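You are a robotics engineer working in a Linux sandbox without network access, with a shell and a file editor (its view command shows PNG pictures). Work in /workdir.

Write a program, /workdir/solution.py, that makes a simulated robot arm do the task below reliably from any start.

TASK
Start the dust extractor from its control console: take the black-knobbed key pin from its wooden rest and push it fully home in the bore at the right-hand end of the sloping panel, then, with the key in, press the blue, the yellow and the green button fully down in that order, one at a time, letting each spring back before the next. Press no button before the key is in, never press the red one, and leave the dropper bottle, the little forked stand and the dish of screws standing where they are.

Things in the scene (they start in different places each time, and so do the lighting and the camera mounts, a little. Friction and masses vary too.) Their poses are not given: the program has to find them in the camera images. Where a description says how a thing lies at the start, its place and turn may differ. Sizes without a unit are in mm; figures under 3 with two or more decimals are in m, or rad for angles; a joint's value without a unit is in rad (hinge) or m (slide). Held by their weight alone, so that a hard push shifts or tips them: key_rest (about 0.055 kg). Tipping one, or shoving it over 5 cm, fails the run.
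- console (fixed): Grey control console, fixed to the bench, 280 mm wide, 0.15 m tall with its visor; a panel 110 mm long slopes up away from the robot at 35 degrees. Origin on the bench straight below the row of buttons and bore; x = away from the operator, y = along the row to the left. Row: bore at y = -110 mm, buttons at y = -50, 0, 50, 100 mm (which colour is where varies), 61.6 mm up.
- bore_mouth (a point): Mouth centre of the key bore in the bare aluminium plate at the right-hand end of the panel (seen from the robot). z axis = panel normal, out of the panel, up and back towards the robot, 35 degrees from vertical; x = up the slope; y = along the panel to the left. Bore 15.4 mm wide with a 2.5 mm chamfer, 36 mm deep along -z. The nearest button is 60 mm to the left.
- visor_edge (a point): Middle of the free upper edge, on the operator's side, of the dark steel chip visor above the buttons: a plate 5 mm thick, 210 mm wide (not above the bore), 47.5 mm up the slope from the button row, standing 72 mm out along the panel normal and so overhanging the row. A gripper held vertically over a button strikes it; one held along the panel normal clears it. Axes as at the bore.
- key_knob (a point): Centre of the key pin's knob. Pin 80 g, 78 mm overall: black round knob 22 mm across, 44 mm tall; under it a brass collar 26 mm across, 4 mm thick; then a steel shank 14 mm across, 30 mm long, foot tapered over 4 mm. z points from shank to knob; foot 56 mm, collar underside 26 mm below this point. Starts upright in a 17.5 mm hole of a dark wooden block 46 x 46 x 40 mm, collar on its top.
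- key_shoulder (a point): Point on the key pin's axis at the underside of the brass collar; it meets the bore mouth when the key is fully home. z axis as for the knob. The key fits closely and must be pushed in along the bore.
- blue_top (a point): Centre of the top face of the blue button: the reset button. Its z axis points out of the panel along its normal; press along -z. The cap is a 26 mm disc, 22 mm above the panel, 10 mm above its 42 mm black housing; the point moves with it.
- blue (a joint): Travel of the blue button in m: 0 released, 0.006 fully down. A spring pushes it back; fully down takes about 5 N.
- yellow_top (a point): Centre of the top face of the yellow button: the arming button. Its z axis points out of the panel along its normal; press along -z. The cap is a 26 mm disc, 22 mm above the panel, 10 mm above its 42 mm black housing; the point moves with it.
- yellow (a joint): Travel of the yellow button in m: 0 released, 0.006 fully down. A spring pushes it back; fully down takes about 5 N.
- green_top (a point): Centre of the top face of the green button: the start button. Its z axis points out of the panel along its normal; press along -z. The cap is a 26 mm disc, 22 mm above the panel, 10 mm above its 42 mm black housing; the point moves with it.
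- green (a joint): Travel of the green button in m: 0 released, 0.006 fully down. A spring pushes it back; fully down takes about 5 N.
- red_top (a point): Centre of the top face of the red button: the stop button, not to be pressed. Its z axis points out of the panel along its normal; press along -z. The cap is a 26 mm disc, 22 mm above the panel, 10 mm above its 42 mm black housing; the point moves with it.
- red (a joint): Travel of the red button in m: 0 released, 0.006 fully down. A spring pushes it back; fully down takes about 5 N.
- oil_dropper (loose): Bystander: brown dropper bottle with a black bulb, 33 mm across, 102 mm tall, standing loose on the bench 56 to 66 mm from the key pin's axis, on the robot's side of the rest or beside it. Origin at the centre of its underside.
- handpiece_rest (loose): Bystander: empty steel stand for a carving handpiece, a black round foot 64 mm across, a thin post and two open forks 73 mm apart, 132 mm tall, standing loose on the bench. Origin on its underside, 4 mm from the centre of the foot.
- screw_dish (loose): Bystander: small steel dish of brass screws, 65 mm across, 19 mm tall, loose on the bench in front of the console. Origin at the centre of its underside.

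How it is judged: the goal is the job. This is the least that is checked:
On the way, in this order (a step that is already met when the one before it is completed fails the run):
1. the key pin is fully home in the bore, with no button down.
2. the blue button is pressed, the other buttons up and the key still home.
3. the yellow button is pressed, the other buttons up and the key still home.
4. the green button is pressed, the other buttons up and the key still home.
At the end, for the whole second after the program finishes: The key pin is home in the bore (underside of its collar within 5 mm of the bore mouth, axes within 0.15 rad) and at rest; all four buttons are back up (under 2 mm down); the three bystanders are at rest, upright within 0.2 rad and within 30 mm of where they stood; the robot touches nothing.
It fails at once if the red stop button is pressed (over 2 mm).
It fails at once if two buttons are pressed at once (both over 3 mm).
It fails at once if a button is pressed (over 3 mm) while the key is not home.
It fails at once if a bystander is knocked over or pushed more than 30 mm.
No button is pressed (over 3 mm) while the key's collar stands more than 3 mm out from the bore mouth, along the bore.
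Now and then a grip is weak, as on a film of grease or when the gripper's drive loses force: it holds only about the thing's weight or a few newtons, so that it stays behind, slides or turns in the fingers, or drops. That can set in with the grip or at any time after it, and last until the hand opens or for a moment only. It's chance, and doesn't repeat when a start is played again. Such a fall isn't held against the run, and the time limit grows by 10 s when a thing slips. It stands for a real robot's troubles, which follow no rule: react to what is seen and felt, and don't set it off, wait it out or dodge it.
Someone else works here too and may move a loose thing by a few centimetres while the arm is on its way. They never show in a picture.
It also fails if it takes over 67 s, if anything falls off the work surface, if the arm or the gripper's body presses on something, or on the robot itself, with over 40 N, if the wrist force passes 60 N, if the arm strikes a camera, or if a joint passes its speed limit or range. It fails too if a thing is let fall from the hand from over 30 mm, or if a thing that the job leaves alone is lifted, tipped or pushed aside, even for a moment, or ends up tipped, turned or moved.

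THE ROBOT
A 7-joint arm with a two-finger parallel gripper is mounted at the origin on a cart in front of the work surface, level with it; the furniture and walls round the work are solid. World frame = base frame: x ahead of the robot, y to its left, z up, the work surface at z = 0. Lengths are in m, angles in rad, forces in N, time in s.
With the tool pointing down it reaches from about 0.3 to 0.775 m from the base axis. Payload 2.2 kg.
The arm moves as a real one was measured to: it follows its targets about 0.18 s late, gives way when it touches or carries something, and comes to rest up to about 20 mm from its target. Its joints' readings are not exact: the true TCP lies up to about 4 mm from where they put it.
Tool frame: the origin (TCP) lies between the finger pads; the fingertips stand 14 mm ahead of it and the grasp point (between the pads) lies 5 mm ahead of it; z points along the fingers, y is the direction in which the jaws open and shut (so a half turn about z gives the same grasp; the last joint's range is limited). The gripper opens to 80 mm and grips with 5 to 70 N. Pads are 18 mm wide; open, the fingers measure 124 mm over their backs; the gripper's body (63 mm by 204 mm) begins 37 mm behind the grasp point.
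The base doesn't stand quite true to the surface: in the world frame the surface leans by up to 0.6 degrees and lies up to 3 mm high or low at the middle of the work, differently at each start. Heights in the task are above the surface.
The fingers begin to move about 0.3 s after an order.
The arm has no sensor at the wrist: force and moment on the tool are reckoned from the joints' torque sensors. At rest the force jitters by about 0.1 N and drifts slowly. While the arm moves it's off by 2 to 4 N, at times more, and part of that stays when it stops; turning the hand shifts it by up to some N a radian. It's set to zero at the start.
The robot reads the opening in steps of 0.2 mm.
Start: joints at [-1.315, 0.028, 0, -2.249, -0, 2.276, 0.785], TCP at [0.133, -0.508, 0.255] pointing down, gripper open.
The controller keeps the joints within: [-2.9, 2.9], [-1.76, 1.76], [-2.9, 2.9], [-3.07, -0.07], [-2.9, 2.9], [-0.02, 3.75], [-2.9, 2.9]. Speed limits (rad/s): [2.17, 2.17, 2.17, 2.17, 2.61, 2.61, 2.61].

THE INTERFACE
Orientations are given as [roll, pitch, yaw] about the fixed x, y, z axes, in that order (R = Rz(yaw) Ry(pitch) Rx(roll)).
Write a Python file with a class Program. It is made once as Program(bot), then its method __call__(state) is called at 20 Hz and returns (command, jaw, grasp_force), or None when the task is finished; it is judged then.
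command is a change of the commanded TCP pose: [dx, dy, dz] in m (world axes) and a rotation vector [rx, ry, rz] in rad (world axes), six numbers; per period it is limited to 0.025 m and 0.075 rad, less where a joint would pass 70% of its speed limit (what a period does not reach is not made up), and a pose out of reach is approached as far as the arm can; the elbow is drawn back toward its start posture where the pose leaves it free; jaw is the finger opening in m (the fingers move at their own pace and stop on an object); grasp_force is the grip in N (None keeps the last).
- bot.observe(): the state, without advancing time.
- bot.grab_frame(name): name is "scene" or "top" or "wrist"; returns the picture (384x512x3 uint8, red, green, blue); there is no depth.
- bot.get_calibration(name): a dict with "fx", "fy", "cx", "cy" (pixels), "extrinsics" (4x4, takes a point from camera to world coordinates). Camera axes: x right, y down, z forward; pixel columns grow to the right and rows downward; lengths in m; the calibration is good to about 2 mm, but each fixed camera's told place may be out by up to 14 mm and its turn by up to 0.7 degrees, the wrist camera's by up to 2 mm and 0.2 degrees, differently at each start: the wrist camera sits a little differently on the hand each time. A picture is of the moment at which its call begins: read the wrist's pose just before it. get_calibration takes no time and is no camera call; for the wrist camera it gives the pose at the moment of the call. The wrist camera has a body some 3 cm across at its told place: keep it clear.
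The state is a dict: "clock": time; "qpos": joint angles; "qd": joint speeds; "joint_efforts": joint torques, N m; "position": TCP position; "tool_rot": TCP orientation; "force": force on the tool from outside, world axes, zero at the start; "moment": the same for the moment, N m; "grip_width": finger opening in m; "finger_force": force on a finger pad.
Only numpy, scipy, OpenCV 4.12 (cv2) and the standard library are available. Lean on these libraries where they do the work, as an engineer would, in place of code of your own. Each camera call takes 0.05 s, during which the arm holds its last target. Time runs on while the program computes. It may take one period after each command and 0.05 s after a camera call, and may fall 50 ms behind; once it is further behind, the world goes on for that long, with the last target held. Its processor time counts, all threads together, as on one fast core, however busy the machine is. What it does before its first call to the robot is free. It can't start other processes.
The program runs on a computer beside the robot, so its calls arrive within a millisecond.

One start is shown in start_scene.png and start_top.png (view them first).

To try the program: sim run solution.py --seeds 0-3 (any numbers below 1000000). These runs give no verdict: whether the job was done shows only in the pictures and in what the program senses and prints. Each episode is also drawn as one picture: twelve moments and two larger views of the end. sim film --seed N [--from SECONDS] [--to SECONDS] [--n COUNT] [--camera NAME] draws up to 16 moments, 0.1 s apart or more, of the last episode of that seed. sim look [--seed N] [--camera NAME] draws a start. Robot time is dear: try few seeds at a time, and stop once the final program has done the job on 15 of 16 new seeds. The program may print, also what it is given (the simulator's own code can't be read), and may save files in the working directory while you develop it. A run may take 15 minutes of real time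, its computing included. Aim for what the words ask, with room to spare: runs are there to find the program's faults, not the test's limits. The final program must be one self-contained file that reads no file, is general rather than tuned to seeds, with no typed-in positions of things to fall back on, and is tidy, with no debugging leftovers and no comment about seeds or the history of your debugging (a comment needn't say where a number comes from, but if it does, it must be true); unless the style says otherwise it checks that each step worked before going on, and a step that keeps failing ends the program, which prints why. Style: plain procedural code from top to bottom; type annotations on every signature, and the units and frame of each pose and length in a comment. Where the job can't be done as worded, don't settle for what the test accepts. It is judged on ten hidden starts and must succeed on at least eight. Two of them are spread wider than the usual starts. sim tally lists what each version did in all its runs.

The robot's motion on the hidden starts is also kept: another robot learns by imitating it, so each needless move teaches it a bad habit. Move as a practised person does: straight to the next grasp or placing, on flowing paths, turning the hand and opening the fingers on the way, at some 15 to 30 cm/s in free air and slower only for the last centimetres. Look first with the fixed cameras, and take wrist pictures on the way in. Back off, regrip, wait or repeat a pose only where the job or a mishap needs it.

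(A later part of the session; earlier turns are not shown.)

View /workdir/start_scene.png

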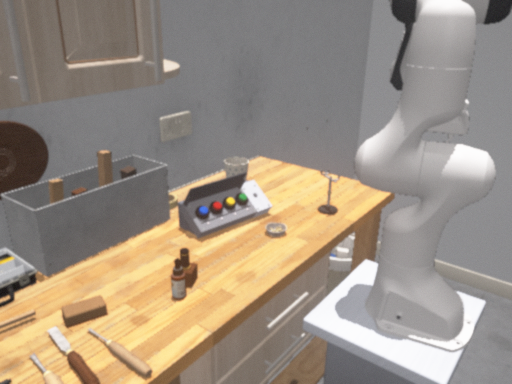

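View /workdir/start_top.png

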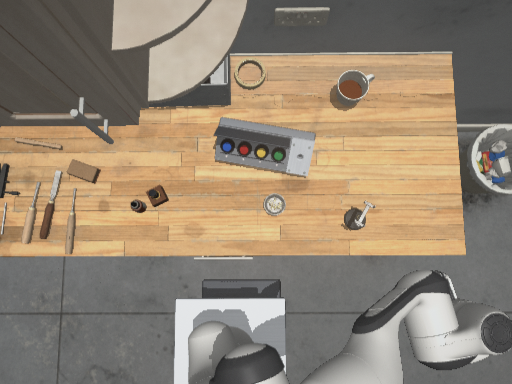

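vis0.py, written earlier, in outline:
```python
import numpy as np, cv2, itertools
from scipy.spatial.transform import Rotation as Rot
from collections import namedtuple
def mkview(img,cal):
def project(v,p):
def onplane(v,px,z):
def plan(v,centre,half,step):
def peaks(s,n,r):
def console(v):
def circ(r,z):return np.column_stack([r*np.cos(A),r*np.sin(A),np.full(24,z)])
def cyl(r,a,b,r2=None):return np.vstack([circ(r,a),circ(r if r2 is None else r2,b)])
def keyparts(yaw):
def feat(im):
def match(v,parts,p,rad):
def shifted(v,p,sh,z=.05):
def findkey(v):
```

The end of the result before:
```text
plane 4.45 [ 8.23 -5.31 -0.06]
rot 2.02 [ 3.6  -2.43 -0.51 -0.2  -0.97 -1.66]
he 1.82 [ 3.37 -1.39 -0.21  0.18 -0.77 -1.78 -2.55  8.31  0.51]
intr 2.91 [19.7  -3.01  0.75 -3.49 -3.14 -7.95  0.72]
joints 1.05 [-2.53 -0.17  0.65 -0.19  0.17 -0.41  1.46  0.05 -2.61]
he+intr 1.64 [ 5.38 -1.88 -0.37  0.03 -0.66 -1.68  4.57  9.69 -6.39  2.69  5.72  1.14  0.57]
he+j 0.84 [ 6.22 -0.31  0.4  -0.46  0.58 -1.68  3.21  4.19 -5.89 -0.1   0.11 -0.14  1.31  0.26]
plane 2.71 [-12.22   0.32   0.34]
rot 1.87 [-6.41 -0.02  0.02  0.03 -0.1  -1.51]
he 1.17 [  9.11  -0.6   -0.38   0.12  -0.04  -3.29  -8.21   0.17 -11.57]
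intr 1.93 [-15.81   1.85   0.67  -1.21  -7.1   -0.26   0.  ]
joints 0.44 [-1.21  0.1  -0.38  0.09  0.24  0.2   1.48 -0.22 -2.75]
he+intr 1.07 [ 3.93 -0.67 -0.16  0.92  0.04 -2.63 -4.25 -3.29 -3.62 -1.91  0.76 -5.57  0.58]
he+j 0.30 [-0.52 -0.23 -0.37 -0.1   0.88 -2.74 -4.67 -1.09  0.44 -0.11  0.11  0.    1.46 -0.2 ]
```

```bash
cd /workdir; cat > t.py <<'E'
from vis0 import *
import pickle
ims=[]
for i in range(8):
    d=pickle.load(open(f'data/s{i}.pkl','rb'));v=mkview(*d['wrist']);s=d['state'];R=Rot.from_euler('xyz',s['tool_rot'])
    im=cv2.resize((255*(v.img[...,::-1]/255)**.6).astype(np.uint8),None,fx=3,fy=3,interpolation=cv2.INTER_CUBIC)
    for sg in(-1,1):
        P=np.array([[.009,sg*.0403,.014],[.009,sg*.0403,-.004],[-.009,sg*.0403,-.004],[-.009,sg*.0403,.014]])
        cv2.polylines(im,[np.int32(project(v,R.apply(P)+s['position'])*3+1)],True,(0,0,255))
    ims.append(im[780:1152,400:1500])
cv2.imwrite('pics/m.png',np.vstack([np.hstack(ims[k:k+2]) for k in range(0,8,2)]))
E
python3 t.py
```

View /workdir/pics/m.png

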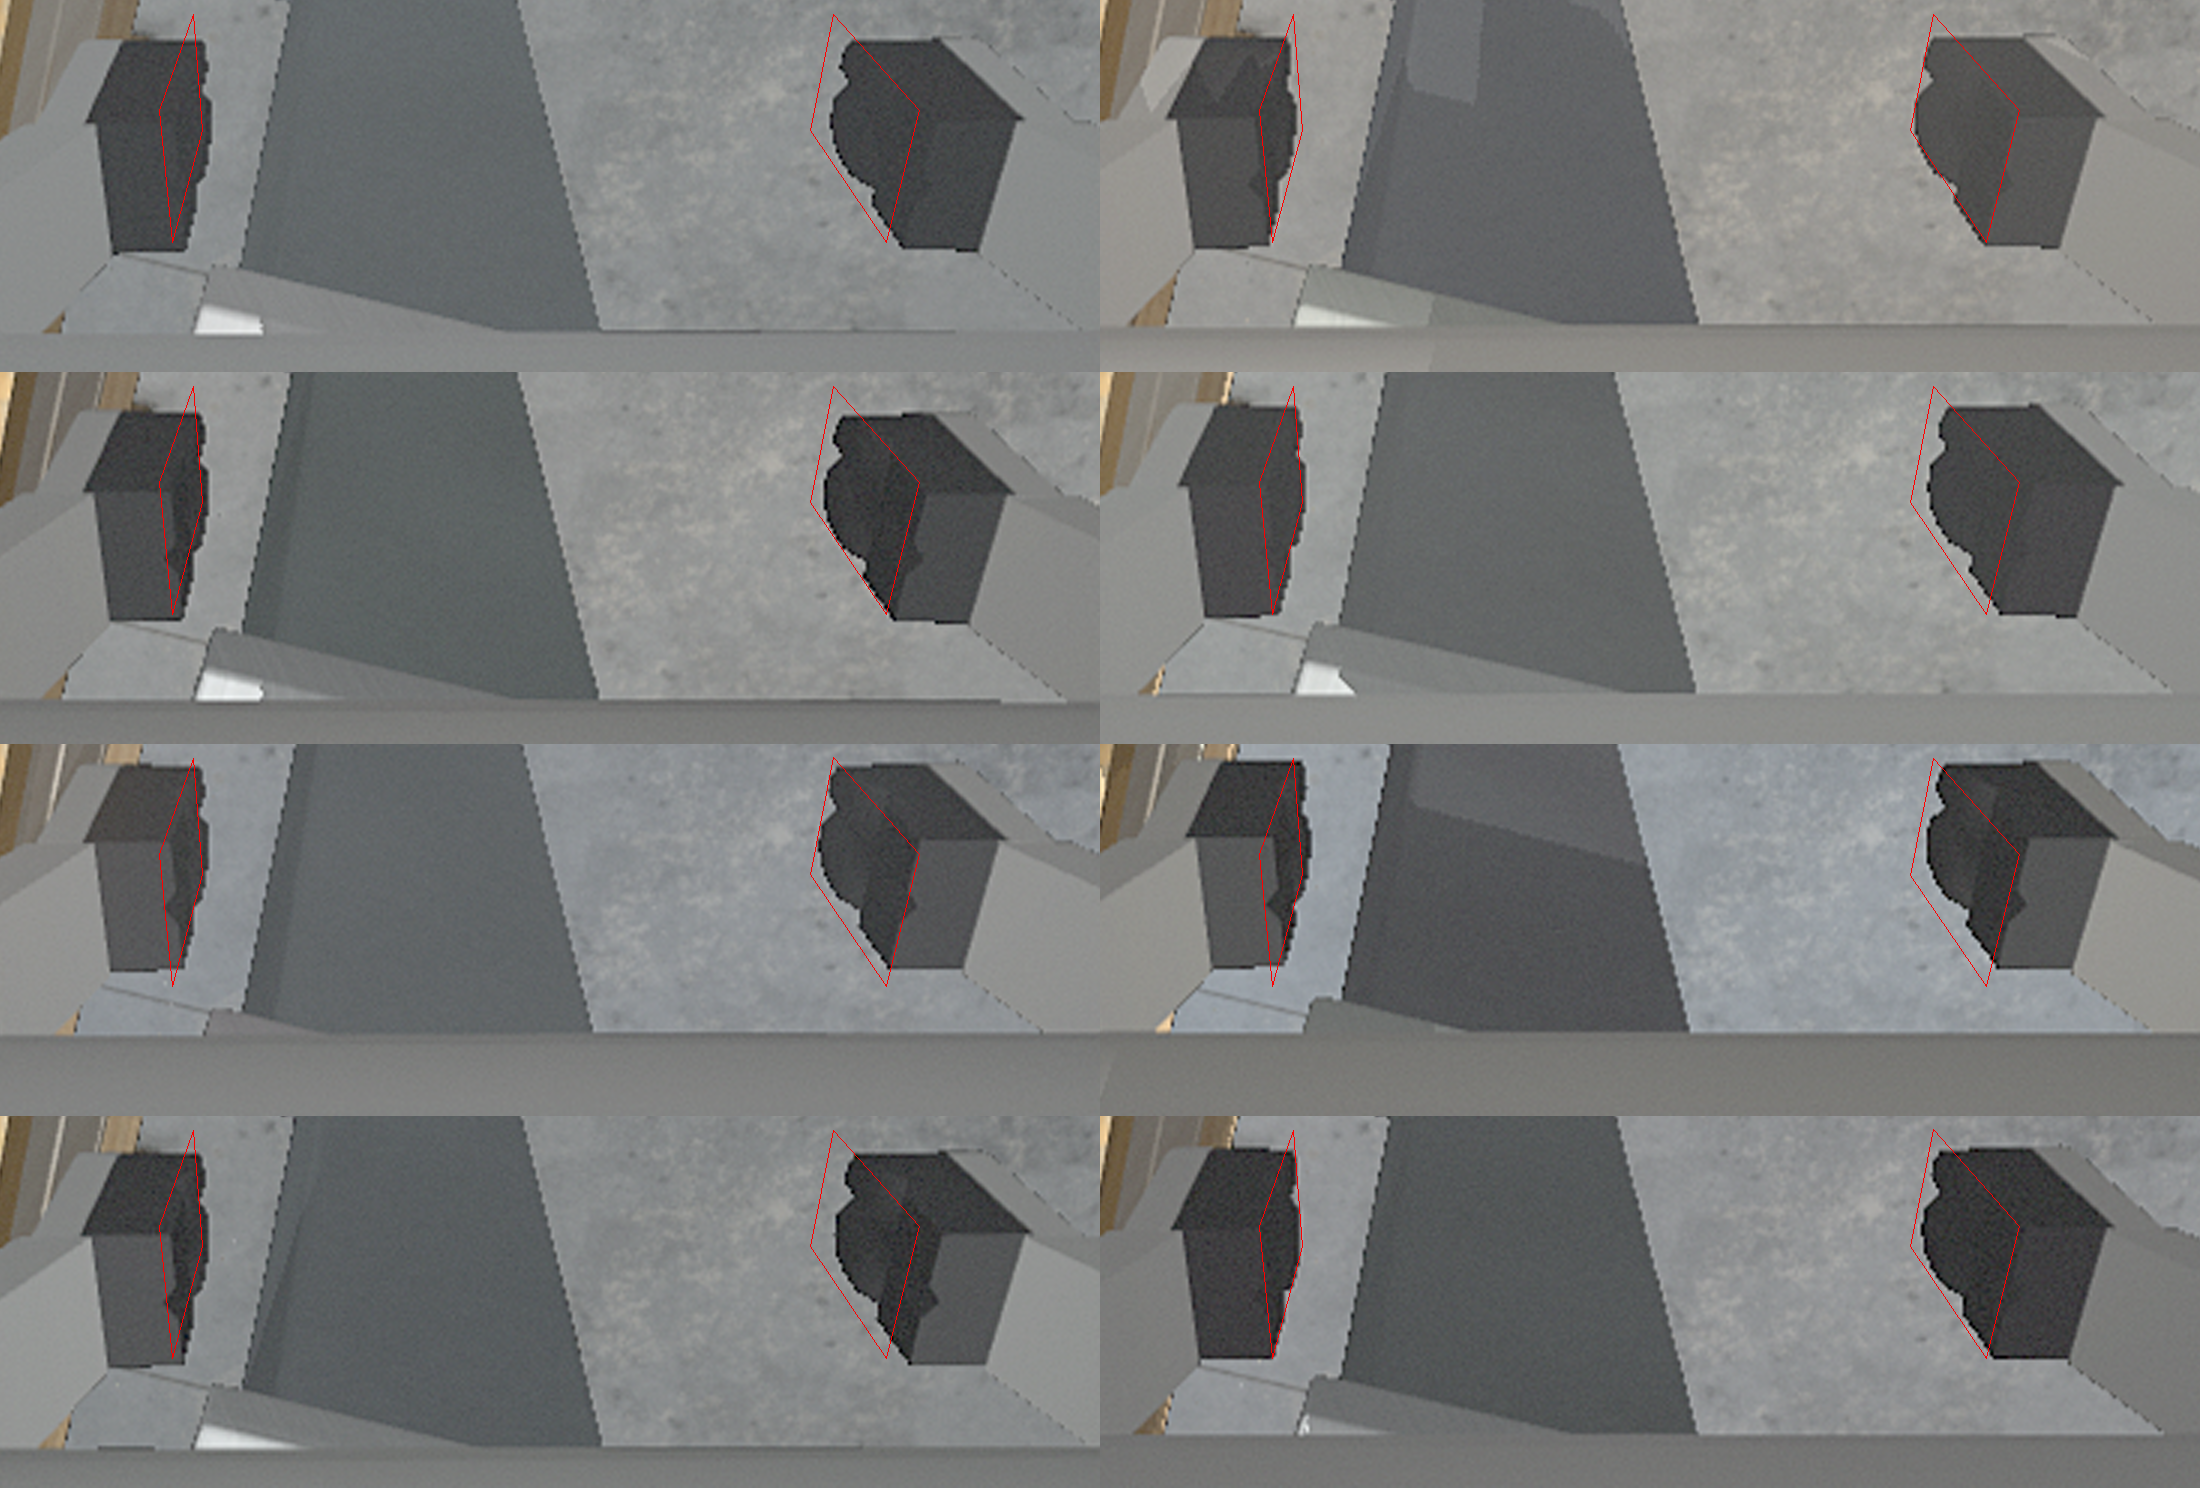

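```bash
cd /workdir; cat > solution.py <<'E'
"""Start the dust extractor: key pin into its bore, then the blue, yellow and green buttons.

Lengths are in m, angles in rad, forces in N, times in s. A pose is a 4x4 matrix that takes
points from the named frame to the world (robot base) frame, unless its comment says otherwise.
Frames:
  hand     origin at the TCP, z along the fingers, y along the jaws' travel
  key      origin on the axis at the collar's underside, z towards the knob
  console  origin on the bench below the row, x away from the robot, y along the row, z up
  panel    origin on the panel above the console's, x up the slope, y along the row, z outwards
A twist is a shift (m) followed by a rotation vector (rad), both in world axes.
"""
import itertools
from collections import deque
from dataclasses import dataclass, field
from typing import Any, Generator, NamedTuple

import cv2
import numpy as np
from numpy.typing import ArrayLike
from scipy.optimize import least_squares, linear_sum_assignment
from scipy.spatial.transform import Rotation
from scipy.stats import qmc

cv2.setNumThreads(1)

Array = np.ndarray
Command = tuple[Array, float, float]  # twist, jaw opening (m), grip force (N)
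Steps = Generator[Command, None, Any]
Shape = list[tuple[Array, tuple[int, int, int]]]  # convex parts (m) and their RGB, back to front

X, Y, Z = np.eye(3)

# The arm. Links: modified Denavit-Hartenberg a (m), d (m), alpha (rad).
LINKS = [(0, 0.333, 0), (0, 0, -np.pi / 2), (0, 0.316, np.pi / 2), (0.0825, 0, np.pi / 2),
         (-0.0825, 0.384, -np.pi / 2), (0, 0, np.pi / 2), (0.088, 0, np.pi / 2)]
TCP_REACH = 0.2056  # m, along the last joint's axis
# rad, true angle less reading, from a bundle adjustment of wrist pictures
JOINT_BIAS = np.radians([0, 0, 0, 0, 1.46, 0, -2.7])
PERIOD = 0.05  # s
DEAD_TIME, SETTLE_TIME = 0.11, 0.12  # s, the arm's answer to a step of its target
LEVER = np.array([1, 1, 1, 0.25, 0.25, 0.25])  # m of path per m of shift and per rad of turn
FAST, BRISK, SLOW = 0.25, 0.15, 0.04  # m/s
ACCELERATION, BRAKING = 0.9, 0.4  # m/s^2
FINGERTIP, GRASP_POINT = 0.014, 0.005  # m, along the hand's z
JAW_OPEN, JAW_SHUT = 0.048, 0.0  # m
GRIP_FORCE = 40.0  # N

# The console (m, panel frame) and the key (m, key frame).
SLOPE = np.radians(35)
ROW_HEIGHT = 0.0616  # m above the bench
BORE_Y = -0.110
SLOTS_Y = np.array([-0.05, 0.0, 0.05, 0.10])
CAP_RADIUS, CAP_TOP, HOUSING_TOP, BUTTON_TRAVEL = 0.013, 0.022, 0.012, 0.006
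KNOB_RADIUS, KNOB_TOP, COLLAR_TOP, BAND, SHANK = 0.011, 0.048, 0.004, 0.040, 0.030
REST_TOP = 0.040  # m above the bench
HUES = {"blue": 218.0, "yellow": 51.0, "green": 135.0, "red": 0.0}  # degrees
SEQUENCE = ("blue", "yellow", "green")

# How the job is done.
GRASP_HEIGHT = 0.028  # m, grasp point along the key's z
GRASP_LEAN = 0.17  # rad, hand leaning back on the key: keeps the wrist bent at the bore
BORE_ROLL = 0.15  # rad about the bore: swings the hand's left end away from the visor
PRESS_TILT = 0.58  # rad from vertical
SEAT_FORCE, PRESS_FORCE = 16.0, 10.0  # N

SAMPLES = 2 * qmc.Halton(4, seed=0).random(3000) - 1  # evenly spread over [-1, 1]^4


class TaskFailed(Exception):
    """A step that cannot be completed; the message says why."""


class View(NamedTuple):
    image: Array  # RGB
    matrix: Array  # 3x3 intrinsics, px
    pose: Array  # camera pose


@dataclass
class Arm:
    bot: Any
    state: dict
    pose: Array  # hand pose, corrected for the joint bias
    aim: Array  # hand pose on the planned path
    velocity: Array = field(default_factory=lambda: np.zeros(6))  # twist of the aim per s
    sent: deque = field(default_factory=lambda: deque(maxlen=20))  # (time, twist) commanded
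    jaw: float = JAW_OPEN  # m
    last_look: float = -np.inf  # s


@dataclass
class Scene:
    console: Array  # x, y, z (m, world) and yaw (rad) of the console frame
    slots: dict[str, float]  # m, each colour's y in the panel frame
    rest: Array  # m, world: centre of the rest's underside
    rest_yaw: float  # rad
    dropper: Array  # m, world: centre of its underside
    key: Array  # key pose when not held
    held: Array = field(default_factory=lambda: np.eye(4))  # key pose in the hand frame


# ---------------------------------------------------------------- geometry

def shift(offset: ArrayLike) -> Array:
    """Pose that shifts by offset (m)."""
    pose = np.eye(4)
    pose[:3, 3] = offset
    return pose


def turn(vector: ArrayLike) -> Array:
    """Pose that turns by a rotation vector (rad)."""
    pose = np.eye(4)
    pose[:3, :3] = cv2.Rodrigues(np.array(vector, float))[0]
    return pose


def carry(pose: Array, points: Array) -> Array:
    """Points (m) taken from a pose's frame to its parent's."""
    return points @ pose[:3, :3].T + pose[:3, 3]


def twist_to(start: Array, goal: Array) -> Array:
    """Twist from one pose to another."""
    spin = Rotation.from_matrix(goal[:3, :3] @ start[:3, :3].T).as_rotvec()
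    return np.r_[goal[:3, 3] - start[:3, 3], spin]


def moved(pose: Array, twist: Array) -> Array:
    """A pose after a twist."""
    result = turn(twist[3:]) @ pose
    result[:3, 3] = pose[:3, 3] + twist[:3]
    return result


def length(twist: Array) -> float:
    """Path length (m) of a twist, turning included."""
    return float(np.linalg.norm(twist * LEVER))


def capped(twist: Array, limit: float) -> Array:
    """A twist shortened to at most limit (m)."""
    return twist * min(1.0, limit / max(length(twist), 1e-9))


def across(twist: Array, axis: Array) -> Array:
    """A twist without its shift along a world axis."""
    return twist - np.r_[axis * (twist[:3] @ axis), 0, 0, 0]


def panel_pose(console: Array, y: float = 0.0, height: float = 0.0) -> Array:
    """Pose with the panel's axes, y (m) along the row and height (m) out of the panel."""
    return (shift(console[:3] + Z * ROW_HEIGHT) @ turn(Z * console[3]) @ turn(-Y * SLOPE)
            @ shift([0, y, height]))


def ring(radius: float, z: float) -> Array:
    """Points (m) of a circle about the z axis."""
    angles = np.linspace(0, 2 * np.pi, 24, endpoint=False)
    return np.column_stack([radius * np.cos(angles), radius * np.sin(angles), np.full(24, z)])


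def drum(radius: float, bottom: float, top: float) -> Array:
    """Points (m) of a cylinder's two rims."""
    return np.vstack([ring(radius, bottom), ring(radius, top)])


# ---------------------------------------------------------------- arm

def hand_pose(joints: Array) -> Array:
    """Hand pose for the joint angles (rad)."""
    pose = np.eye(4)
    for (a, d, alpha), angle in zip(LINKS, joints):
        pose = pose @ turn(X * alpha) @ shift([a, 0, d]) @ turn(Z * angle)
    return pose @ shift(Z * TCP_REACH) @ turn(-Z * np.pi / 4)


def sense(arm: Arm, state: dict) -> None:
    arm.state = state
    arm.pose = hand_pose(state["qpos"] + JOINT_BIAS)


def now(arm: Arm) -> float:
    return arm.state["clock"]


def heading_for(arm: Arm) -> Array:
    """Hand pose that the arm will reach once it has caught up with the commands sent."""
    pending = np.zeros(6)
    for time, twist in arm.sent:
        pending += twist * np.exp(-max(0.0, now(arm) - time - DEAD_TIME) / SETTLE_TIME)
    return moved(arm.pose, pending)


def send(arm: Arm, twist: Array) -> Command:
    arm.sent.append((now(arm), twist))
    return twist, arm.jaw, GRIP_FORCE


def steer(arm: Arm, goal: Array, speed: float, axis: Array | None = None, lead: float = 1.0,
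          trim: bool = True) -> Command:
    """One period of smooth motion towards a hand pose at up to speed (m/s).

    With lead > 1 the path curves in to arrive along the world axis; with lead < 1 it leaves
    along it. trim works off the arm's tracking error, and must be off in contact.
    """
    elapsed = np.clip(now(arm) - arm.sent[-1][0], PERIOD, 2 * PERIOD) if arm.sent else PERIOD
    error = twist_to(heading_for(arm), arm.aim) if trim else np.zeros(6)
    rest = twist_to(arm.aim, goal)
    course = rest if axis is None else rest + (lead - 1) * across(rest, axis)
    speed *= np.interp(length(error), [0.02, 0.05], [1, 0.2])
    speed = min(speed, np.sqrt(2 * BRAKING * length(rest)), length(rest) / 0.1)
    wanted = course * speed / max(length(course), 1e-9)
    arm.velocity = arm.velocity + capped(wanted - arm.velocity, ACCELERATION * elapsed)
    step = capped(arm.velocity * elapsed, 0.018)
    arm.aim = moved(arm.aim, step)
    return send(arm, step + capped(0.3 * error, 0.004))


def glide(arm: Arm, goal: Array, speed: float, blend: float, axis: Array | None = None,
          lead: float = 1.0) -> Steps:
    """Move towards a hand pose and go on to the next move blend (m) short of it."""
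    while length(twist_to(arm.aim, goal)) > blend:
        yield steer(arm, goal, speed, axis, lead)


def ease_off(arm: Arm, axis: Array, give: float) -> Command:
    """Stop a push: draw the target back by give (m) along the world axis."""
    arm.velocity = np.zeros(6)
    arm.aim = arm.pose.copy()
    twist = np.r_[axis * np.clip(give, 0, 0.024), 0, 0, 0]
    arm.sent.clear()
    return twist, arm.jaw, GRIP_FORCE


def work_jaw(arm: Arm, opening: float, ordered: float) -> Steps:
    """Hold still until the fingers, ordered at the given time (s), stand at opening (m) or stop."""
    arm.jaw = opening
    before = np.inf
    while now(arm) < ordered + 2.0:
        width = arm.state["grip_width"]
        if abs(width - opening) < 0.002 or (now(arm) > ordered + 0.5 and abs(width - before) < 3e-4):
            return
        before = width
        yield steer(arm, arm.aim, SLOW, trim=False)


# ---------------------------------------------------------------- pictures

def look(arm: Arm, camera: str) -> View:
    sense(arm, arm.bot.observe())
    calibration = arm.bot.get_calibration(camera)
    image = arm.bot.grab_frame(camera)
    arm.last_look = now(arm)
    matrix = np.array([[calibration["fx"], 0, calibration["cx"]],
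                       [0, calibration["fy"], calibration["cy"]], [0, 0, 1]])
    pose = np.array(calibration["extrinsics"], float)
    if camera == "wrist":
        pose = arm.pose @ np.linalg.inv(hand_pose(arm.state["qpos"])) @ pose
    return View(image, matrix, pose)


def look_due(arm: Arm) -> bool:
    return now(arm) - arm.last_look > 0.24


def project(view: View, points: Array) -> Array:
    """Pixels of world points (m)."""
    rays = (points - view.pose[:3, 3]) @ (view.pose[:3, :3] @ view.matrix.T)
    return rays[..., :2] / np.maximum(rays[..., 2:], 1e-3)


def in_sight(view: View, point: Array, margin: float) -> bool:
    """Whether a world point (m) lies margin (px) inside the picture."""
    pixel = project(view, point)
    return bool(np.all(pixel > margin) and np.all(pixel < np.array(view.image.shape[1::-1]) - margin))


def on_level(view: View, pixel: Array, height: float) -> Array:
    """World point (m) at the given height (m) that is seen at a pixel."""
    ray = view.pose[:3, :3] @ np.linalg.solve(view.matrix, [*pixel, 1])
    return view.pose[:3, 3] + ray * (height - view.pose[2, 3]) / ray[2]


def peaks(scores: Array, count: int) -> Array:
    """(column, row) of the highest local maxima."""
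    rows, columns = np.nonzero(scores == cv2.dilate(scores, np.ones((9, 9), np.uint8)))
    return np.column_stack([columns, rows])[np.argsort(-scores[rows, columns])[:count]]


def opponent(image: Array) -> Array:
    """Brightness, red-green and green-blue channels of an RGB picture."""
    return image.astype(np.float32) @ np.float32([[0.33, 2, 0], [0.33, -2, 1], [0.33, 0, -1]])


def match(view: View, shape: Shape, place: Array, reach: float,
          count: int = 1) -> list[tuple[float, Array]]:
    """Best (correlation, world place in m) of a shape on the bench within reach (m) of place."""
    outlines = [project(view, points + place) for points, _ in shape]
    pixels = np.vstack(outlines)
    border = max(2.0, 0.12 * np.ptp(pixels, axis=0).min())
    low = np.floor(pixels.min(axis=0) - border).astype(int)
    high = np.ceil(pixels.max(axis=0) + border).astype(int)
    width, height = high - low
    centre = place + Z * np.mean([points[:, 2].mean() for points, _ in shape])
    radius = int(reach * view.matrix[0, 0] / np.linalg.norm(centre - view.pose[:3, 3])) + 1
    first, last = np.maximum(low - radius, 0), np.maximum(high + radius, 0)
    window = view.image[first[1]:last[1], first[0]:last[0]]
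    if window.shape[0] < height or window.shape[1] < width:
        return [(0.0, place)]
    sketch = np.full((2 * height, 2 * width, 3), (205, 165, 118), np.uint8)  # bench wood
    for outline, (_, colour) in zip(outlines, shape):
        hull = cv2.convexHull(np.int32(((outline - low) * 2 + 0.5) * 16))
        cv2.fillConvexPoly(sketch, hull, colour, shift=4)
    sketch = cv2.resize(sketch, (width, height), interpolation=cv2.INTER_AREA)
    scores = cv2.matchTemplate(opponent(window), opponent(sketch), cv2.TM_CCOEFF_NORMED)
    anchor = project(view, centre) + first - low
    return [(float(scores[peak[1], peak[0]]), place + on_level(view, anchor + peak, centre[2]) - centre)
            for peak in peaks(scores, count)]


def rest_shape(yaw: float) -> Shape:
    """The rest with the key in it (m, from the centre of its underside)."""
    foot = carry(turn(Z * yaw), 0.023 * np.array([[1, 1, 0], [1, -1, 0], [-1, -1, 0], [-1, 1, 0]]))
    top = foot + Z * REST_TOP
    return [(np.vstack([foot, top]), (50, 35, 30)), (top, (105, 65, 50)),
            (drum(0.013, 0, COLLAR_TOP) + Z * REST_TOP, (140, 120, 55)),
            (drum(KNOB_RADIUS, COLLAR_TOP, KNOB_TOP) + Z * REST_TOP, (25, 25, 25)),
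            (ring(KNOB_RADIUS, REST_TOP + KNOB_TOP), (50, 50, 50))]


def dropper_shape() -> Shape:
    """The dropper bottle (m, from the centre of its underside)."""
    return [(drum(0.0165, 0, 0.055), (80, 68, 62)),
            (np.vstack([ring(0.0165, 0.055), ring(0.009, 0.066)]), (100, 50, 35)),
            (drum(0.011, 0.066, 0.078), (70, 68, 66)), (drum(0.007, 0.078, 0.102), (22, 22, 22))]


def match_rest(view: View, place: Array, reach: float) -> tuple[float, Array, float]:
    """Correlation, world place (m) and yaw (rad) of the rest within reach (m) of place."""
    fits = [(*match(view, rest_shape(yaw), place, reach)[0], yaw) for yaw in np.arange(6) * np.pi / 12]
    return fits[np.argmax([fit[0] for fit in fits])]


def match_dropper(view: View, rest: Array) -> tuple[float, Array]:
    """Correlation and world place (m) of the dropper beside the rest (m, world)."""
    for score, place in match(view, dropper_shape(), rest, 0.11, 6):
        if 0.04 < np.linalg.norm(place - rest) < 0.11:
            return score, place
    return 0.0, rest - 0.06 * X


def hue_gap(hue: ArrayLike, other: ArrayLike) -> Array:
    """Distance (degrees) between hues."""
    return np.abs((np.subtract(hue, other) + 180) % 360 - 180)


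def find_console(view: View) -> tuple[Array, dict[str, float]]:
    """The console and each colour's slot, from the row of four caps in the top picture."""
    cell = 0.003  # m per pixel of a plan of the arm's reach, drawn at the caps' height
    corner = np.array([0.3, -0.45, ROW_HEIGHT + CAP_TOP * np.cos(SLOPE)])
    warp = (view.matrix @ view.pose[:3, :3].T
            @ np.column_stack([X * cell, Y * cell, corner - view.pose[:3, 3]]))
    plan = cv2.warpPerspective(view.image, warp, (180, 300),
                               flags=cv2.INTER_LINEAR | cv2.WARP_INVERSE_MAP).astype(np.float32)
    radius = np.hypot(*np.mgrid[-7:8, -7:8]) * cell
    cap, housing = radius < 0.010, (radius > 0.015) & (radius < 0.021)
    spots = cv2.filter2D(np.ptp(plan, axis=2), -1, cap / cap.sum() - housing / housing.sum())
    found = peaks(spots, 16)
    best, row = 0.0, None
    for group in itertools.combinations(found[np.argsort(found[:, 1])], 4):
        group = np.array(group)
        gaps = np.diff(group, axis=0) * cell
        even = np.abs(gaps - 0.05 * gaps.sum(axis=0) / np.linalg.norm(gaps.sum(axis=0))).max() < 0.007
        if even and spots[group[:, 1], group[:, 0]].sum() > best:
            best, row = spots[group[:, 1], group[:, 0]].sum(), group
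    if row is None:
        raise TaskFailed("no row of four buttons in the top picture")
    colours = cv2.filter2D(plan, -1, cap / cap.sum())[row[:, 1], row[:, 0]]
    hues = cv2.cvtColor(colours[None], cv2.COLOR_RGB2HSV)[0, :, 0]
    costs = hue_gap(np.array(list(HUES.values()))[:, None], hues)
    names, slots = linear_sum_assignment(costs)
    if costs[names, slots].max() > 45:
        raise TaskFailed("the buttons' colours cannot be told apart")
    along, middle = np.polyfit(SLOTS_Y, corner[:2] + row * cell, 1)
    yaw = np.arctan2(-along[0], along[1])
    origin = middle + CAP_TOP * np.sin(SLOPE) * np.array([np.cos(yaw), np.sin(yaw)])
    return np.r_[origin, 0, yaw], dict(zip(HUES, SLOTS_Y[slots]))


def survey(arm: Arm) -> Scene:
    """Find everything roughly in the top picture."""
    view = look(arm, "top")
    console, slots = find_console(view)
    best = (0.0,)
    for _, guess in match(view, rest_shape(0.4), 0.45 * X, 0.45, 8):
        score, rest, yaw = match_rest(view, guess, 0.01)
        if score > 0.5:
            beside, dropper = match_dropper(view, rest)
            if score + 0.5 * beside > best[0]:
                best = (score + 0.5 * beside, rest, yaw, dropper)
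    if len(best) == 1:
        raise TaskFailed("no key on its rest in the top picture")
    _, rest, yaw, dropper = best
    return Scene(console, slots, rest, yaw, dropper, shift(rest + Z * REST_TOP))


def outline_centre(outline: Array) -> tuple[Array, float]:
    """Centroid (px) and area (px^2) of a polygon."""
    moments = cv2.moments(outline.astype(np.float32))
    return np.array([moments["m10"], moments["m01"]]) / max(moments["m00"], 1e-9), moments["m00"]


def cap_outline(view: View, console: Array, y: float) -> tuple[Array, float]:
    """Expected centroid (px) and area (px^2) of the cap at y (m, panel frame)."""
    points = carry(panel_pose(console, y), drum(CAP_RADIUS, HOUSING_TOP, CAP_TOP))
    return outline_centre(cv2.convexHull(project(view, points).astype(np.float32)))


def track_console(view: View, scene: Scene) -> int:
    """Refine the console from the caps wholly seen in a wrist picture; returns their number."""
    hsv = cv2.cvtColor(cv2.GaussianBlur(view.image, (3, 3), 0), cv2.COLOR_RGB2HSV)
    seen = {}
    for colour, y in scene.slots.items():
        centre, area = cap_outline(view, scene.console, y)
        radius = np.sqrt(area / np.pi)
        low = np.maximum(centre - 4 * radius, 0).astype(int)
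        high = np.maximum(centre + 4 * radius, 0).astype(int)
        window = hsv[low[1]:high[1], low[0]:high[0]]
        if min(window.shape[:2]) < 8:
            continue
        chroma = window[..., 1] / 255 * window[..., 2] * (hue_gap(2.0 * window[..., 0], HUES[colour]) < 22)
        mask = (chroma > 0.3 * np.percentile(chroma, 98)) & (window[..., 1] > 110)
        _, _, stats, centroids = cv2.connectedComponentsWithStats(mask.astype(np.uint8))
        for (left, top, width, height, size), centroid in zip(stats[1:], centroids[1:]):
            whole = min(left, top, window.shape[1] - left - width, window.shape[0] - top - height) > 0
            if whole and 0.8 < size / area < 1.25 and size > 0.68 * width * height:
                seen[y] = centroid + low
    if len(seen) < 2:
        return 0

    def misfit(console: Array) -> Array:
        pixels = [cap_outline(view, console, y)[0] - pixel for y, pixel in seen.items()]
        return np.r_[np.ravel(pixels) / 0.5, (console - scene.console) / [0.01, 0.01, 0.003, 0.01]]

    def slopes(console: Array) -> Array:
        return np.column_stack([(misfit(console + d) - misfit(console - d)) / 1e-3 for d in 5e-4 * np.eye(4)])

    fit = least_squares(misfit, scene.console, slopes, max_nfev=4)
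    if np.abs(fit.fun[:-4]).max() > 6:
        return 0
    scene.console = fit.x
    return len(seen)


def knob_edges() -> Array:
    """Pairs of points (m, key frame, x towards the camera) on and just off the black knob."""
    radius, gap = KNOB_RADIUS - 0.0002, 0.0006
    angles = np.linspace(-1.2, 1.2, 11)
    arc = np.column_stack([np.cos(angles), np.sin(angles), 0 * angles])
    side = np.linspace(0.008, 0.020, 5)[:, None] * Z
    pairs = [(arc * radius + Z * (COLLAR_TOP + 2 * gap), arc * (radius + gap) + Z * COLLAR_TOP),
             (arc * radius + Z * (BAND - 0.003), arc * KNOB_RADIUS + Z * (BAND - 0.0005)),
             (arc * radius + Z * (BAND + 0.003), arc * KNOB_RADIUS + Z * (BAND + 0.0005)),
             (Z * KNOB_TOP - arc * (radius - gap), Z * KNOB_TOP - arc * (radius + gap)),
             (side + Y * (radius - gap), side + Y * (radius + gap)),
             (side - Y * (radius - gap), side - Y * (radius + gap))]
    return np.concatenate(pairs, axis=1)


def fit_key(view: View, key: Array, spans: ArrayLike, samples: int = 400) -> tuple[float, Array]:
    """Edge contrast and pose of the key near a guessed pose.

    spans: how far to search along the guess's x, y, z (m) and about its y (rad).
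    """
    red = cv2.GaussianBlur(np.log(view.image[..., 0] + np.float32(20)), (0, 0), 0.8)
    edges = knob_edges()
    points = edges.reshape(-1, 3)
    local = View(view.image, view.matrix, np.linalg.inv(key) @ view.pose)
    trials = SAMPLES[:samples] * spans
    for _ in range(7):
        axes = np.outer(np.sin(trials[:, 3]), X) + np.outer(np.cos(trials[:, 3]), Z)
        sides = np.cross(axes, local.pose[:3, 3] - trials[:, :3])
        sides /= np.linalg.norm(sides, axis=1, keepdims=True)
        frames = np.stack([np.cross(sides, axes), sides, axes], axis=1)
        pixels = project(local, points @ frames + trials[:, None, :3]).astype(np.float32)
        on, off = np.split(cv2.remap(red, pixels, None, cv2.INTER_LINEAR), 2, axis=1)
        scores = np.tanh(off - on).mean(axis=1)
        elite = trials[np.argsort(-scores)[:12]]
        spread = np.linalg.cholesky(np.cov(elite.T) + np.diag(0.004 * np.array(spans) + 1e-7) ** 2)
        trials = np.clip(np.vstack([elite, elite[0] + 2.2 * SAMPLES[:150] @ spread.T]), -np.array(spans), spans)
    return float(scores.max()), key @ shift(elite[0, :3]) @ turn(Y * elite[0, 3])


# ---------------------------------------------------------------- the job

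def obstacles(scene: Scene) -> Array:
    """Balls (x, y, z, radius in m, world) that outline what the hand must keep clear of."""
    panel = panel_pose(scene.console)
    visor = [[0.0475, y, z] for y in np.linspace(-0.08, 0.13, 15) for z in (0.036, 0.072)]
    plate = [[x, y, 0] for x in (-0.055, 0, 0.055, 0.07) for y in np.linspace(-0.14, 0.14, 15)]
    console = carry(panel, np.array(visor + plate))
    bottle = scene.dropper + np.outer([0.03, 0.05, 0.072, 0.095], Z)
    return np.vstack([np.c_[console, np.full(len(console), 0.004)],
                      np.c_[bottle, [0.017, 0.017, 0.012, 0.008]]])


def clearance(hand: Array, balls: Array) -> float:
    """Least distance (m) from the open hand and its camera to the balls."""
    # m, hand frame: centres and half sizes of the body, the fingers and the camera
    centres = np.array([[0, 0, -0.082], [0, 0, -0.009], [0.06, -0.0175, -0.079]])
    halves = np.array([[0.032, 0.102, 0.05], [0.011, JAW_OPEN / 2 + 0.022, 0.023], [0.03, 0.02, 0.02]])
    local = carry(np.linalg.inv(hand), balls[:, :3])
    outside = np.maximum(np.abs(local[:, None] - centres) - halves, 0)
    return float((np.linalg.norm(outside, axis=2) - balls[:, 3:]).min())


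def grasp_pose(key: Array, yaw: float) -> Array:
    """Hand pose on the knob of the upright key, with the camera towards yaw (rad, world)."""
    return (shift(key[:3, 3] + Z * GRASP_HEIGHT) @ turn(Z * yaw) @ turn(Y * GRASP_LEAN)
            @ turn(X * np.pi) @ shift(-Z * GRASP_POINT))


def choose_yaw(scene: Scene, liked: float) -> float:
    """The grasp's yaw (rad, world) nearest to the liked one that leaves the hand room."""
    balls = obstacles(scene)
    yaws = np.arctan2(scene.key[1, 3], scene.key[0, 3]) + np.linspace(-1.9, 1.9, 39)
    yaws = np.r_[liked, yaws]
    room = np.array([clearance(grasp_pose(scene.key, yaw), balls) for yaw in yaws])
    return float(yaws[np.argmax(np.minimum(room, 0.014) - 0.003 * np.abs(yaws - liked))])


def track_rest(view: View, scene: Scene) -> bool:
    """Refine the key, its rest and the dropper from a wrist picture; whether the key was seen."""
    if not in_sight(view, scene.key[:3, 3], 45):
        return False
    score, place = match(view, rest_shape(scene.rest_yaw), scene.rest, 0.07)[0]
    if score < 0.62:
        score, place, yaw = match_rest(view, place, 0.005)
        if score < 0.5:
            return False
        scene.rest_yaw = yaw
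    contrast, key = fit_key(view, shift(place + Z * REST_TOP), [0.005, 0.005, 0.005, 0])
    print("rest", round(score, 2), round(contrast, 2), (place * 1e3).round(1), (key[:3, 3] * 1e3).round(1))
    scene.rest = place
    scene.key = key if contrast > 0.25 else shift(place + Z * REST_TOP)
    score, dropper = match_dropper(view, place)
    if score > 0.55:
        scene.dropper = dropper
    return True


def take_key(arm: Arm, scene: Scene) -> Steps:
    """Swing over to the rest, watching it on the way in, and close on the knob."""
    arm.jaw = JAW_OPEN
    yaw = choose_yaw(scene, scene.console[3])
    start, end = arm.aim[:3, 3], scene.key[:3, 3]
    bearings = np.arctan2([start[1], end[1]], [start[0], end[0]])
    if np.ptp(bearings) > 1.2:
        via = moved(arm.aim, 0.55 * twist_to(arm.aim, grasp_pose(scene.key, yaw)))
        via[:3, 3] = [0.41 * np.cos(bearings @ [0.45, 0.55]), 0.41 * np.sin(bearings @ [0.45, 0.55]), 0.23]
        yield from glide(arm, via, FAST, 0.12)
    seen, deadline = False, now(arm) + 10
    while now(arm) < deadline:
        grasp = grasp_pose(scene.key, yaw)
        rest = twist_to(heading_for(arm), grasp)
        aside = length(across(rest, Z))
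        if length(rest) < 0.003:
            break
        over = arm.pose[2, 3] - grasp[2, 3]
        hover = np.interp(aside, [0.005, 0.010, 0.06], [0, 0.06, 0.09]) if over > 0.04 else 0.0
        yield steer(arm, shift(Z * (hover if seen else 0.09)) @ grasp, FAST if over > 0.09 else BRISK, Z, 2.5)
        if look_due(arm) and aside < 0.2 and over > 0.04:
            seen = track_rest(look(arm, "wrist"), scene) or seen
            yaw = choose_yaw(scene, yaw)
    else:
        raise TaskFailed("the hand did not get to the key")
    arm.jaw, ordered = JAW_SHUT, now(arm)
    while now(arm) < ordered + 0.35:
        yield steer(arm, grasp, SLOW)
    yield from work_jaw(arm, JAW_SHUT, ordered)
    scene.held = np.linalg.inv(arm.pose) @ shift(scene.key[:3, 3]) @ turn(Z * yaw)
    scene.held[1, 3] = 0.0
    print("grasped", now(arm), yaw, arm.state["grip_width"], (scene.held[:3, 3] * 1e3).round(1))


def track_held(arm: Arm, view: View, scene: Scene) -> bool:
    """Refine the key's pose in the hand from a wrist picture; whether it was seen there."""
    contrast, key = fit_key(view, arm.pose @ scene.held, [0.005, 0.003, 0.006, 0.06])
    held = np.linalg.inv(arm.pose) @ key
    print("held %.2f" % now(arm), round(contrast, 2), (held[:3, 3] * 1e3).round(1), np.degrees(np.arctan2(-held[0, 2], -held[2, 2])).round(1))
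    if contrast > 0.3:
        scene.held = held
    return contrast > 0.3


def bore_pose(scene: Scene, out: float) -> Array:
    """Hand pose that holds the key on the bore's axis, its collar out (m) from the mouth."""
    return panel_pose(scene.console, BORE_Y, out) @ turn(Z * BORE_ROLL) @ np.linalg.inv(scene.held)


def push(arm: Arm, goal: Array, normal: Array, force: float, speed: float) -> Steps:
    """Push towards a hand pose against the world normal until force (N) is felt; the force felt."""
    unloaded = arm.state["force"] @ normal
    felt = 0.0
    while felt < force and length(twist_to(arm.aim, goal)) > 0.002:
        yield steer(arm, goal, speed, trim=False)
        felt = arm.state["force"] @ normal - unloaded
    return felt


def insert_key(arm: Arm, scene: Scene) -> Steps:
    """Lift the key out of its rest, carry it over and push it into the bore."""
    lifted = shift(Z * 0.135) @ arm.aim
    while length(twist_to(arm.aim, lifted)) > 0.06:
        yield steer(arm, lifted, BRISK if arm.pose[2, 3] < 0.1 else FAST)
        if look_due(arm):
            track_held(arm, look(arm, "wrist"), scene)
    mouth = panel_pose(scene.console, BORE_Y, 0.125)[:3, 3]
    via = shift(mouth) @ turn(Z * np.arctan2(mouth[1], mouth[0])) @ turn(-Y * 0.45) @ np.linalg.inv(scene.held)
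    while length(twist_to(arm.aim, via)) > 0.05:
        yield steer(arm, via, FAST)
        if look_due(arm):
            view = look(arm, "wrist")
            track_held(arm, view, scene)
            print("caps", track_console(view, scene), (scene.console * 1e3).round(1))
    deadline = now(arm) + 8
    while now(arm) < deadline:
        normal = panel_pose(scene.console)[:3, 2]
        rest = twist_to(heading_for(arm), bore_pose(scene, SHANK))
        out = -twist_to(arm.pose, bore_pose(scene, SHANK))[:3] @ normal
        aside = length(across(rest, normal))
        if aside < 0.002 and -rest[:3] @ normal < 0.002:
            break
        hover = np.interp(aside, [0.002, 0.005, 0.04], [-0.01, 0.008, 0.04])
        speed = np.interp(-rest[:3] @ normal, [0.01, 0.05], [SLOW, BRISK])
        yield steer(arm, bore_pose(scene, SHANK + hover), speed, normal, 2.5)
        if look_due(arm) and out > 0.008:
            view = look(arm, "wrist")
            track_held(arm, view, scene)
            print("caps", track_console(view, scene), (scene.console * 1e3).round(1), round(out, 3), round(aside, 4))
    else:
        raise TaskFailed("the key did not line up with the bore")
    felt = yield from push(arm, bore_pose(scene, -0.03), normal, SEAT_FORCE, SLOW)
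    rest = twist_to(bore_pose(scene, 0), arm.pose)
    print("seated", now(arm), felt, (panel_pose(scene.console)[:3, :3].T @ rest[:3] * 1e3).round(1), np.degrees(rest[3:]).round(1))
    arm.jaw, ordered = 0.04, now(arm)
    yield ease_off(arm, normal, 0.8 * twist_to(arm.aim, arm.pose)[:3] @ normal)
    yield from work_jaw(arm, 0.04, ordered)
    clear = shift(normal * 0.05) @ arm.aim
    yield from glide(arm, clear, BRISK, 0.025)
    arm.jaw = JAW_SHUT
    yield from glide(arm, clear, BRISK, 0.01)
    view = look(arm, "wrist")
    contrast, key = fit_key(view, panel_pose(scene.console, BORE_Y), [0.004, 0.004, 0.008, 0])
    print("home", contrast, ((np.linalg.inv(panel_pose(scene.console, BORE_Y)) @ key)[:3, 3] * 1e3).round(1))


def button_pose(scene: Scene, y: float, height: float) -> Array:
    """Hand pose with the shut fingertips at y and height (m, panel frame) on the row."""
    return (panel_pose(scene.console, y, height) @ turn(Y * (SLOPE - PRESS_TILT)) @ turn(X * np.pi)
            @ shift(-Z * FINGERTIP))


def press(arm: Arm, scene: Scene, colour: str) -> Steps:
    """Press one button fully down and lift off it again."""
    y = scene.slots[colour]
    deadline = now(arm) + 6
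    while now(arm) < deadline:
        normal = panel_pose(scene.console)[:3, 2]
        rest = twist_to(heading_for(arm), button_pose(scene, y, CAP_TOP))
        aside = length(across(rest, normal))
        if aside < 0.004 and -rest[:3] @ normal < 0.003:
            break
        hover = np.interp(aside, [0.004, 0.008, 0.03], [-0.005, 0.010, 0.022])
        yield steer(arm, button_pose(scene, y, CAP_TOP + hover), BRISK, normal, 2.5)
        if look_due(arm) and aside > 0.02:
            print("caps", track_console(look(arm, "wrist"), scene), (scene.console * 1e3).round(1))
    else:
        raise TaskFailed(f"the hand did not get to the {colour} button")
    felt = yield from push(arm, button_pose(scene, y, CAP_TOP - 0.035), normal, PRESS_FORCE, SLOW)
    rest = twist_to(button_pose(scene, y, CAP_TOP), arm.pose)
    print(colour, now(arm), felt, (panel_pose(scene.console)[:3, :3].T @ rest[:3] * 1e3).round(1), np.degrees(rest[3:]).round(1))
    yield ease_off(arm, normal, twist_to(arm.aim, arm.pose)[:3] @ normal)
    yield from glide(arm, button_pose(scene, y, CAP_TOP + 0.022), BRISK, 0.012)


def start_extractor(arm: Arm) -> Steps:
    scene = survey(arm)
    yield from take_key(arm, scene)
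    yield from insert_key(arm, scene)
    for colour in SEQUENCE:
        yield from press(arm, scene, colour)
    yield from glide(arm, button_pose(scene, scene.slots[SEQUENCE[-1]], 0.08), BRISK, 0.002)


class Program:
    def __init__(self, bot: Any) -> None:
        state = bot.observe()
        pose = hand_pose(state["qpos"] + JOINT_BIAS)
        self.arm = Arm(bot, state, pose, pose.copy())
        self.steps = start_extractor(self.arm)

    def __call__(self, state: dict) -> Command | None:
        sense(self.arm, state)
        try:
            return next(self.steps, None)
        except TaskFailed as failure:
            print(f"Stopped: {failure}.")
            return None
E
cat > dev.py <<'E'
import sys;sys.path.insert(0,'/workdir')
import solution as S, pickle, numpy as np, traceback, builtins, os
class Program(S.Program):
    def __init__(s,bot):
        s.log=[];s.fr=[];s.txt=[];s.scene=None
        look=s.look0=S.look;survey=s.survey0=S.survey
        def lk(arm,cam):
            v=look(arm,cam);s.fr.append(dict(cam=cam,state=arm.state,pose=arm.pose.copy(),view=tuple(v),scene=None if s.scene is None else {k:(x.copy() if hasattr(x,'copy') else x) for k,x in vars(s.scene).items()}));return v
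        def sv(arm):
            s.scene=survey(arm);s.name='%03.0f_%03.0f'%(s.scene.rest[0]*1e3,abs(s.scene.rest[1])*1e3);print('log',s.name);return s.scene
        S.look=lk;S.survey=sv;s.name='none'
        super().__init__(bot)
    def tamper(s,st,c):return c
    def __call__(s,st):
        try:c=super().__call__(st)
        except Exception:traceback.print_exc(file=sys.stdout);c=None
        fn=[];g=s.steps
        while g is not None and g.gi_frame is not None:fn.append(g.gi_code.co_name);g=g.gi_yieldfrom
        if c is not None:c=s.tamper(st,c)
        s.log.append(dict(state=st,pose=s.arm.pose.copy(),aim=s.arm.aim.copy(),cmd=c,fn='/'.join(fn[1:])))
        if c is None:
            S.look=s.look0;S.survey=s.survey0
            pickle.dump((s.log,s.fr,vars(s.scene) if s.scene else None),open('/workdir/data/r_%s.pkl'%s.name,'wb'))
        return c
E
sed -i 's/from collections import deque/from collections import deque/' solution.py
cat > t.py <<'E'
import solution as S,pickle,numpy as np,time
np.set_printoptions(precision=3,suppress=True,linewidth=200)
class B:
    def __init__(s,d):s.d=d
    def observe(s):return s.d['state']
    def get_calibration(s,n):return s.d[n][1]
    def grab_frame(s,n):return s.d[n][0]
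for i in range(16):
    d=pickle.load(open(f'data/s{i}.pkl','rb'));p=S.Program(B(d));t=time.process_time();sc=S.survey(p.arm);t=time.process_time()-t
    y=S.choose_yaw(sc,sc.console[3])
    print(i,sc.console,''.join(k[0] for k in sorted(sc.slots,key=lambda k:-sc.slots[k])),sc.rest,sc.dropper-sc.rest,'yaw %.2f room %.3f t %.2f'%(y,S.clearance(S.grasp_pose(sc.key,y),S.obstacles(sc)),t))
print(S.hand_pose(d['state']['qpos']),d['state']['position'],S.Rotation.from_euler('xyz',d['state']['tool_rot']).as_matrix())
sc.held=np.linalg.inv(S.grasp_pose(sc.key,0))@sc.key
b=S.obstacles(sc)[:30]
print(S.clearance(S.bore_pose(sc,0),b),S.clearance(S.button_pose(sc,0,.016),b))
E
python3 t.py
```

```text
0 [ 0.646 -0.148  0.    -0.264] grby [ 0.433  0.142 -0.   ] [-0.031  0.054  0.   ] yaw -0.26 room 0.016 t 0.11
1 [ 0.574 -0.027  0.     0.217] rygb [ 0.409  0.141 -0.   ] [-0.053  0.028  0.   ] yaw 0.22 room 0.018 t 0.11
2 [ 0.565 -0.105  0.    -0.196] gybr [ 0.485 -0.3   -0.   ] [-0.062 -0.002  0.   ] yaw -0.20 room 0.021 t 0.10
3 [ 0.608 -0.175  0.     0.036] gybr [ 0.466  0.132 -0.   ] [-0.021 -0.058  0.   ] yaw 0.38 room 0.014 t 0.11
4 [ 0.556 -0.12   0.    -0.227] gyrb [ 0.377 -0.339 -0.   ] [-0.03  -0.052  0.   ] yaw 0.27 room 0.015 t 0.11
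5 [ 0.541 -0.01   0.    -0.121] bryg [ 0.43   0.132 -0.   ] [-0.051  0.032  0.   ] yaw -0.12 room 0.015 t 0.11
6 [ 0.619 -0.117  0.    -0.06 ] gbyr [ 0.357 -0.284 -0.   ] [-0.039  0.049  0.   ] yaw -0.06 room 0.014 t 0.11
7 [ 0.607 -0.103  0.    -0.139] rbyg [ 0.429  0.251 -0.   ] [-0.045  0.041  0.   ] yaw -0.14 room 0.021 t 0.10
8 [ 0.57  -0.075  0.     0.145] gbyr [ 0.483  0.126 -0.   ] [-0.034  0.052  0.   ] yaw -0.25 room 0.017 t 0.10
9 [ 0.651 -0.128  0.     0.144] gryb [ 0.461  0.144 -0.   ] [-0.047 -0.039  0.   ] yaw 0.14 room 0.022 t 0.10
10 [ 0.6   -0.106  0.    -0.181] rybg [ 0.396 -0.324 -0.   ] [-0.045 -0.05   0.   ] yaw 0.01 room 0.017 t 0.10
11 [ 0.57  -0.11   0.    -0.223] rbgy [ 0.399  0.17  -0.   ] [-0.051  0.034  0.   ] yaw -0.22 room 0.028 t 0.11
12 [ 0.576 -0.03   0.    -0.155] gbry [ 0.396 -0.25  -0.   ] [-0.022 -0.055  0.   ] yaw 0.44 room 0.015 t 0.10
13 [ 0.626 -0.054  0.    -0.131] rgyb [ 0.481 -0.314 -0.   ] [-0.047 -0.035  0.   ] yaw -0.13 room 0.015 t 0.10
14 [ 0.573 -0.069  0.     0.182] rybg [ 0.385 -0.271 -0.   ] [-0.035 -0.049  0.   ] yaw 0.18 room 0.015 t 0.10
15 [ 0.575 -0.11   0.    -0.216] rgby [ 0.465 -0.33  -0.   ] [-0.023 -0.056  0.   ] yaw 0.38 room 0.015 t 0.10
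[[ 0.253 -0.967 -0.001  0.132]
 [-0.967 -0.253  0.003 -0.506]
 [-0.004 -0.    -1.     0.253]
 [ 0.     0.     0.     1.   ]] [ 0.132 -0.506  0.253] [[ 0.253 -0.967 -0.001]
 [-0.967 -0.253  0.003]
 [-0.004 -0.    -1.   ]]
0.0072640863876831975 0.009749197138346908
```

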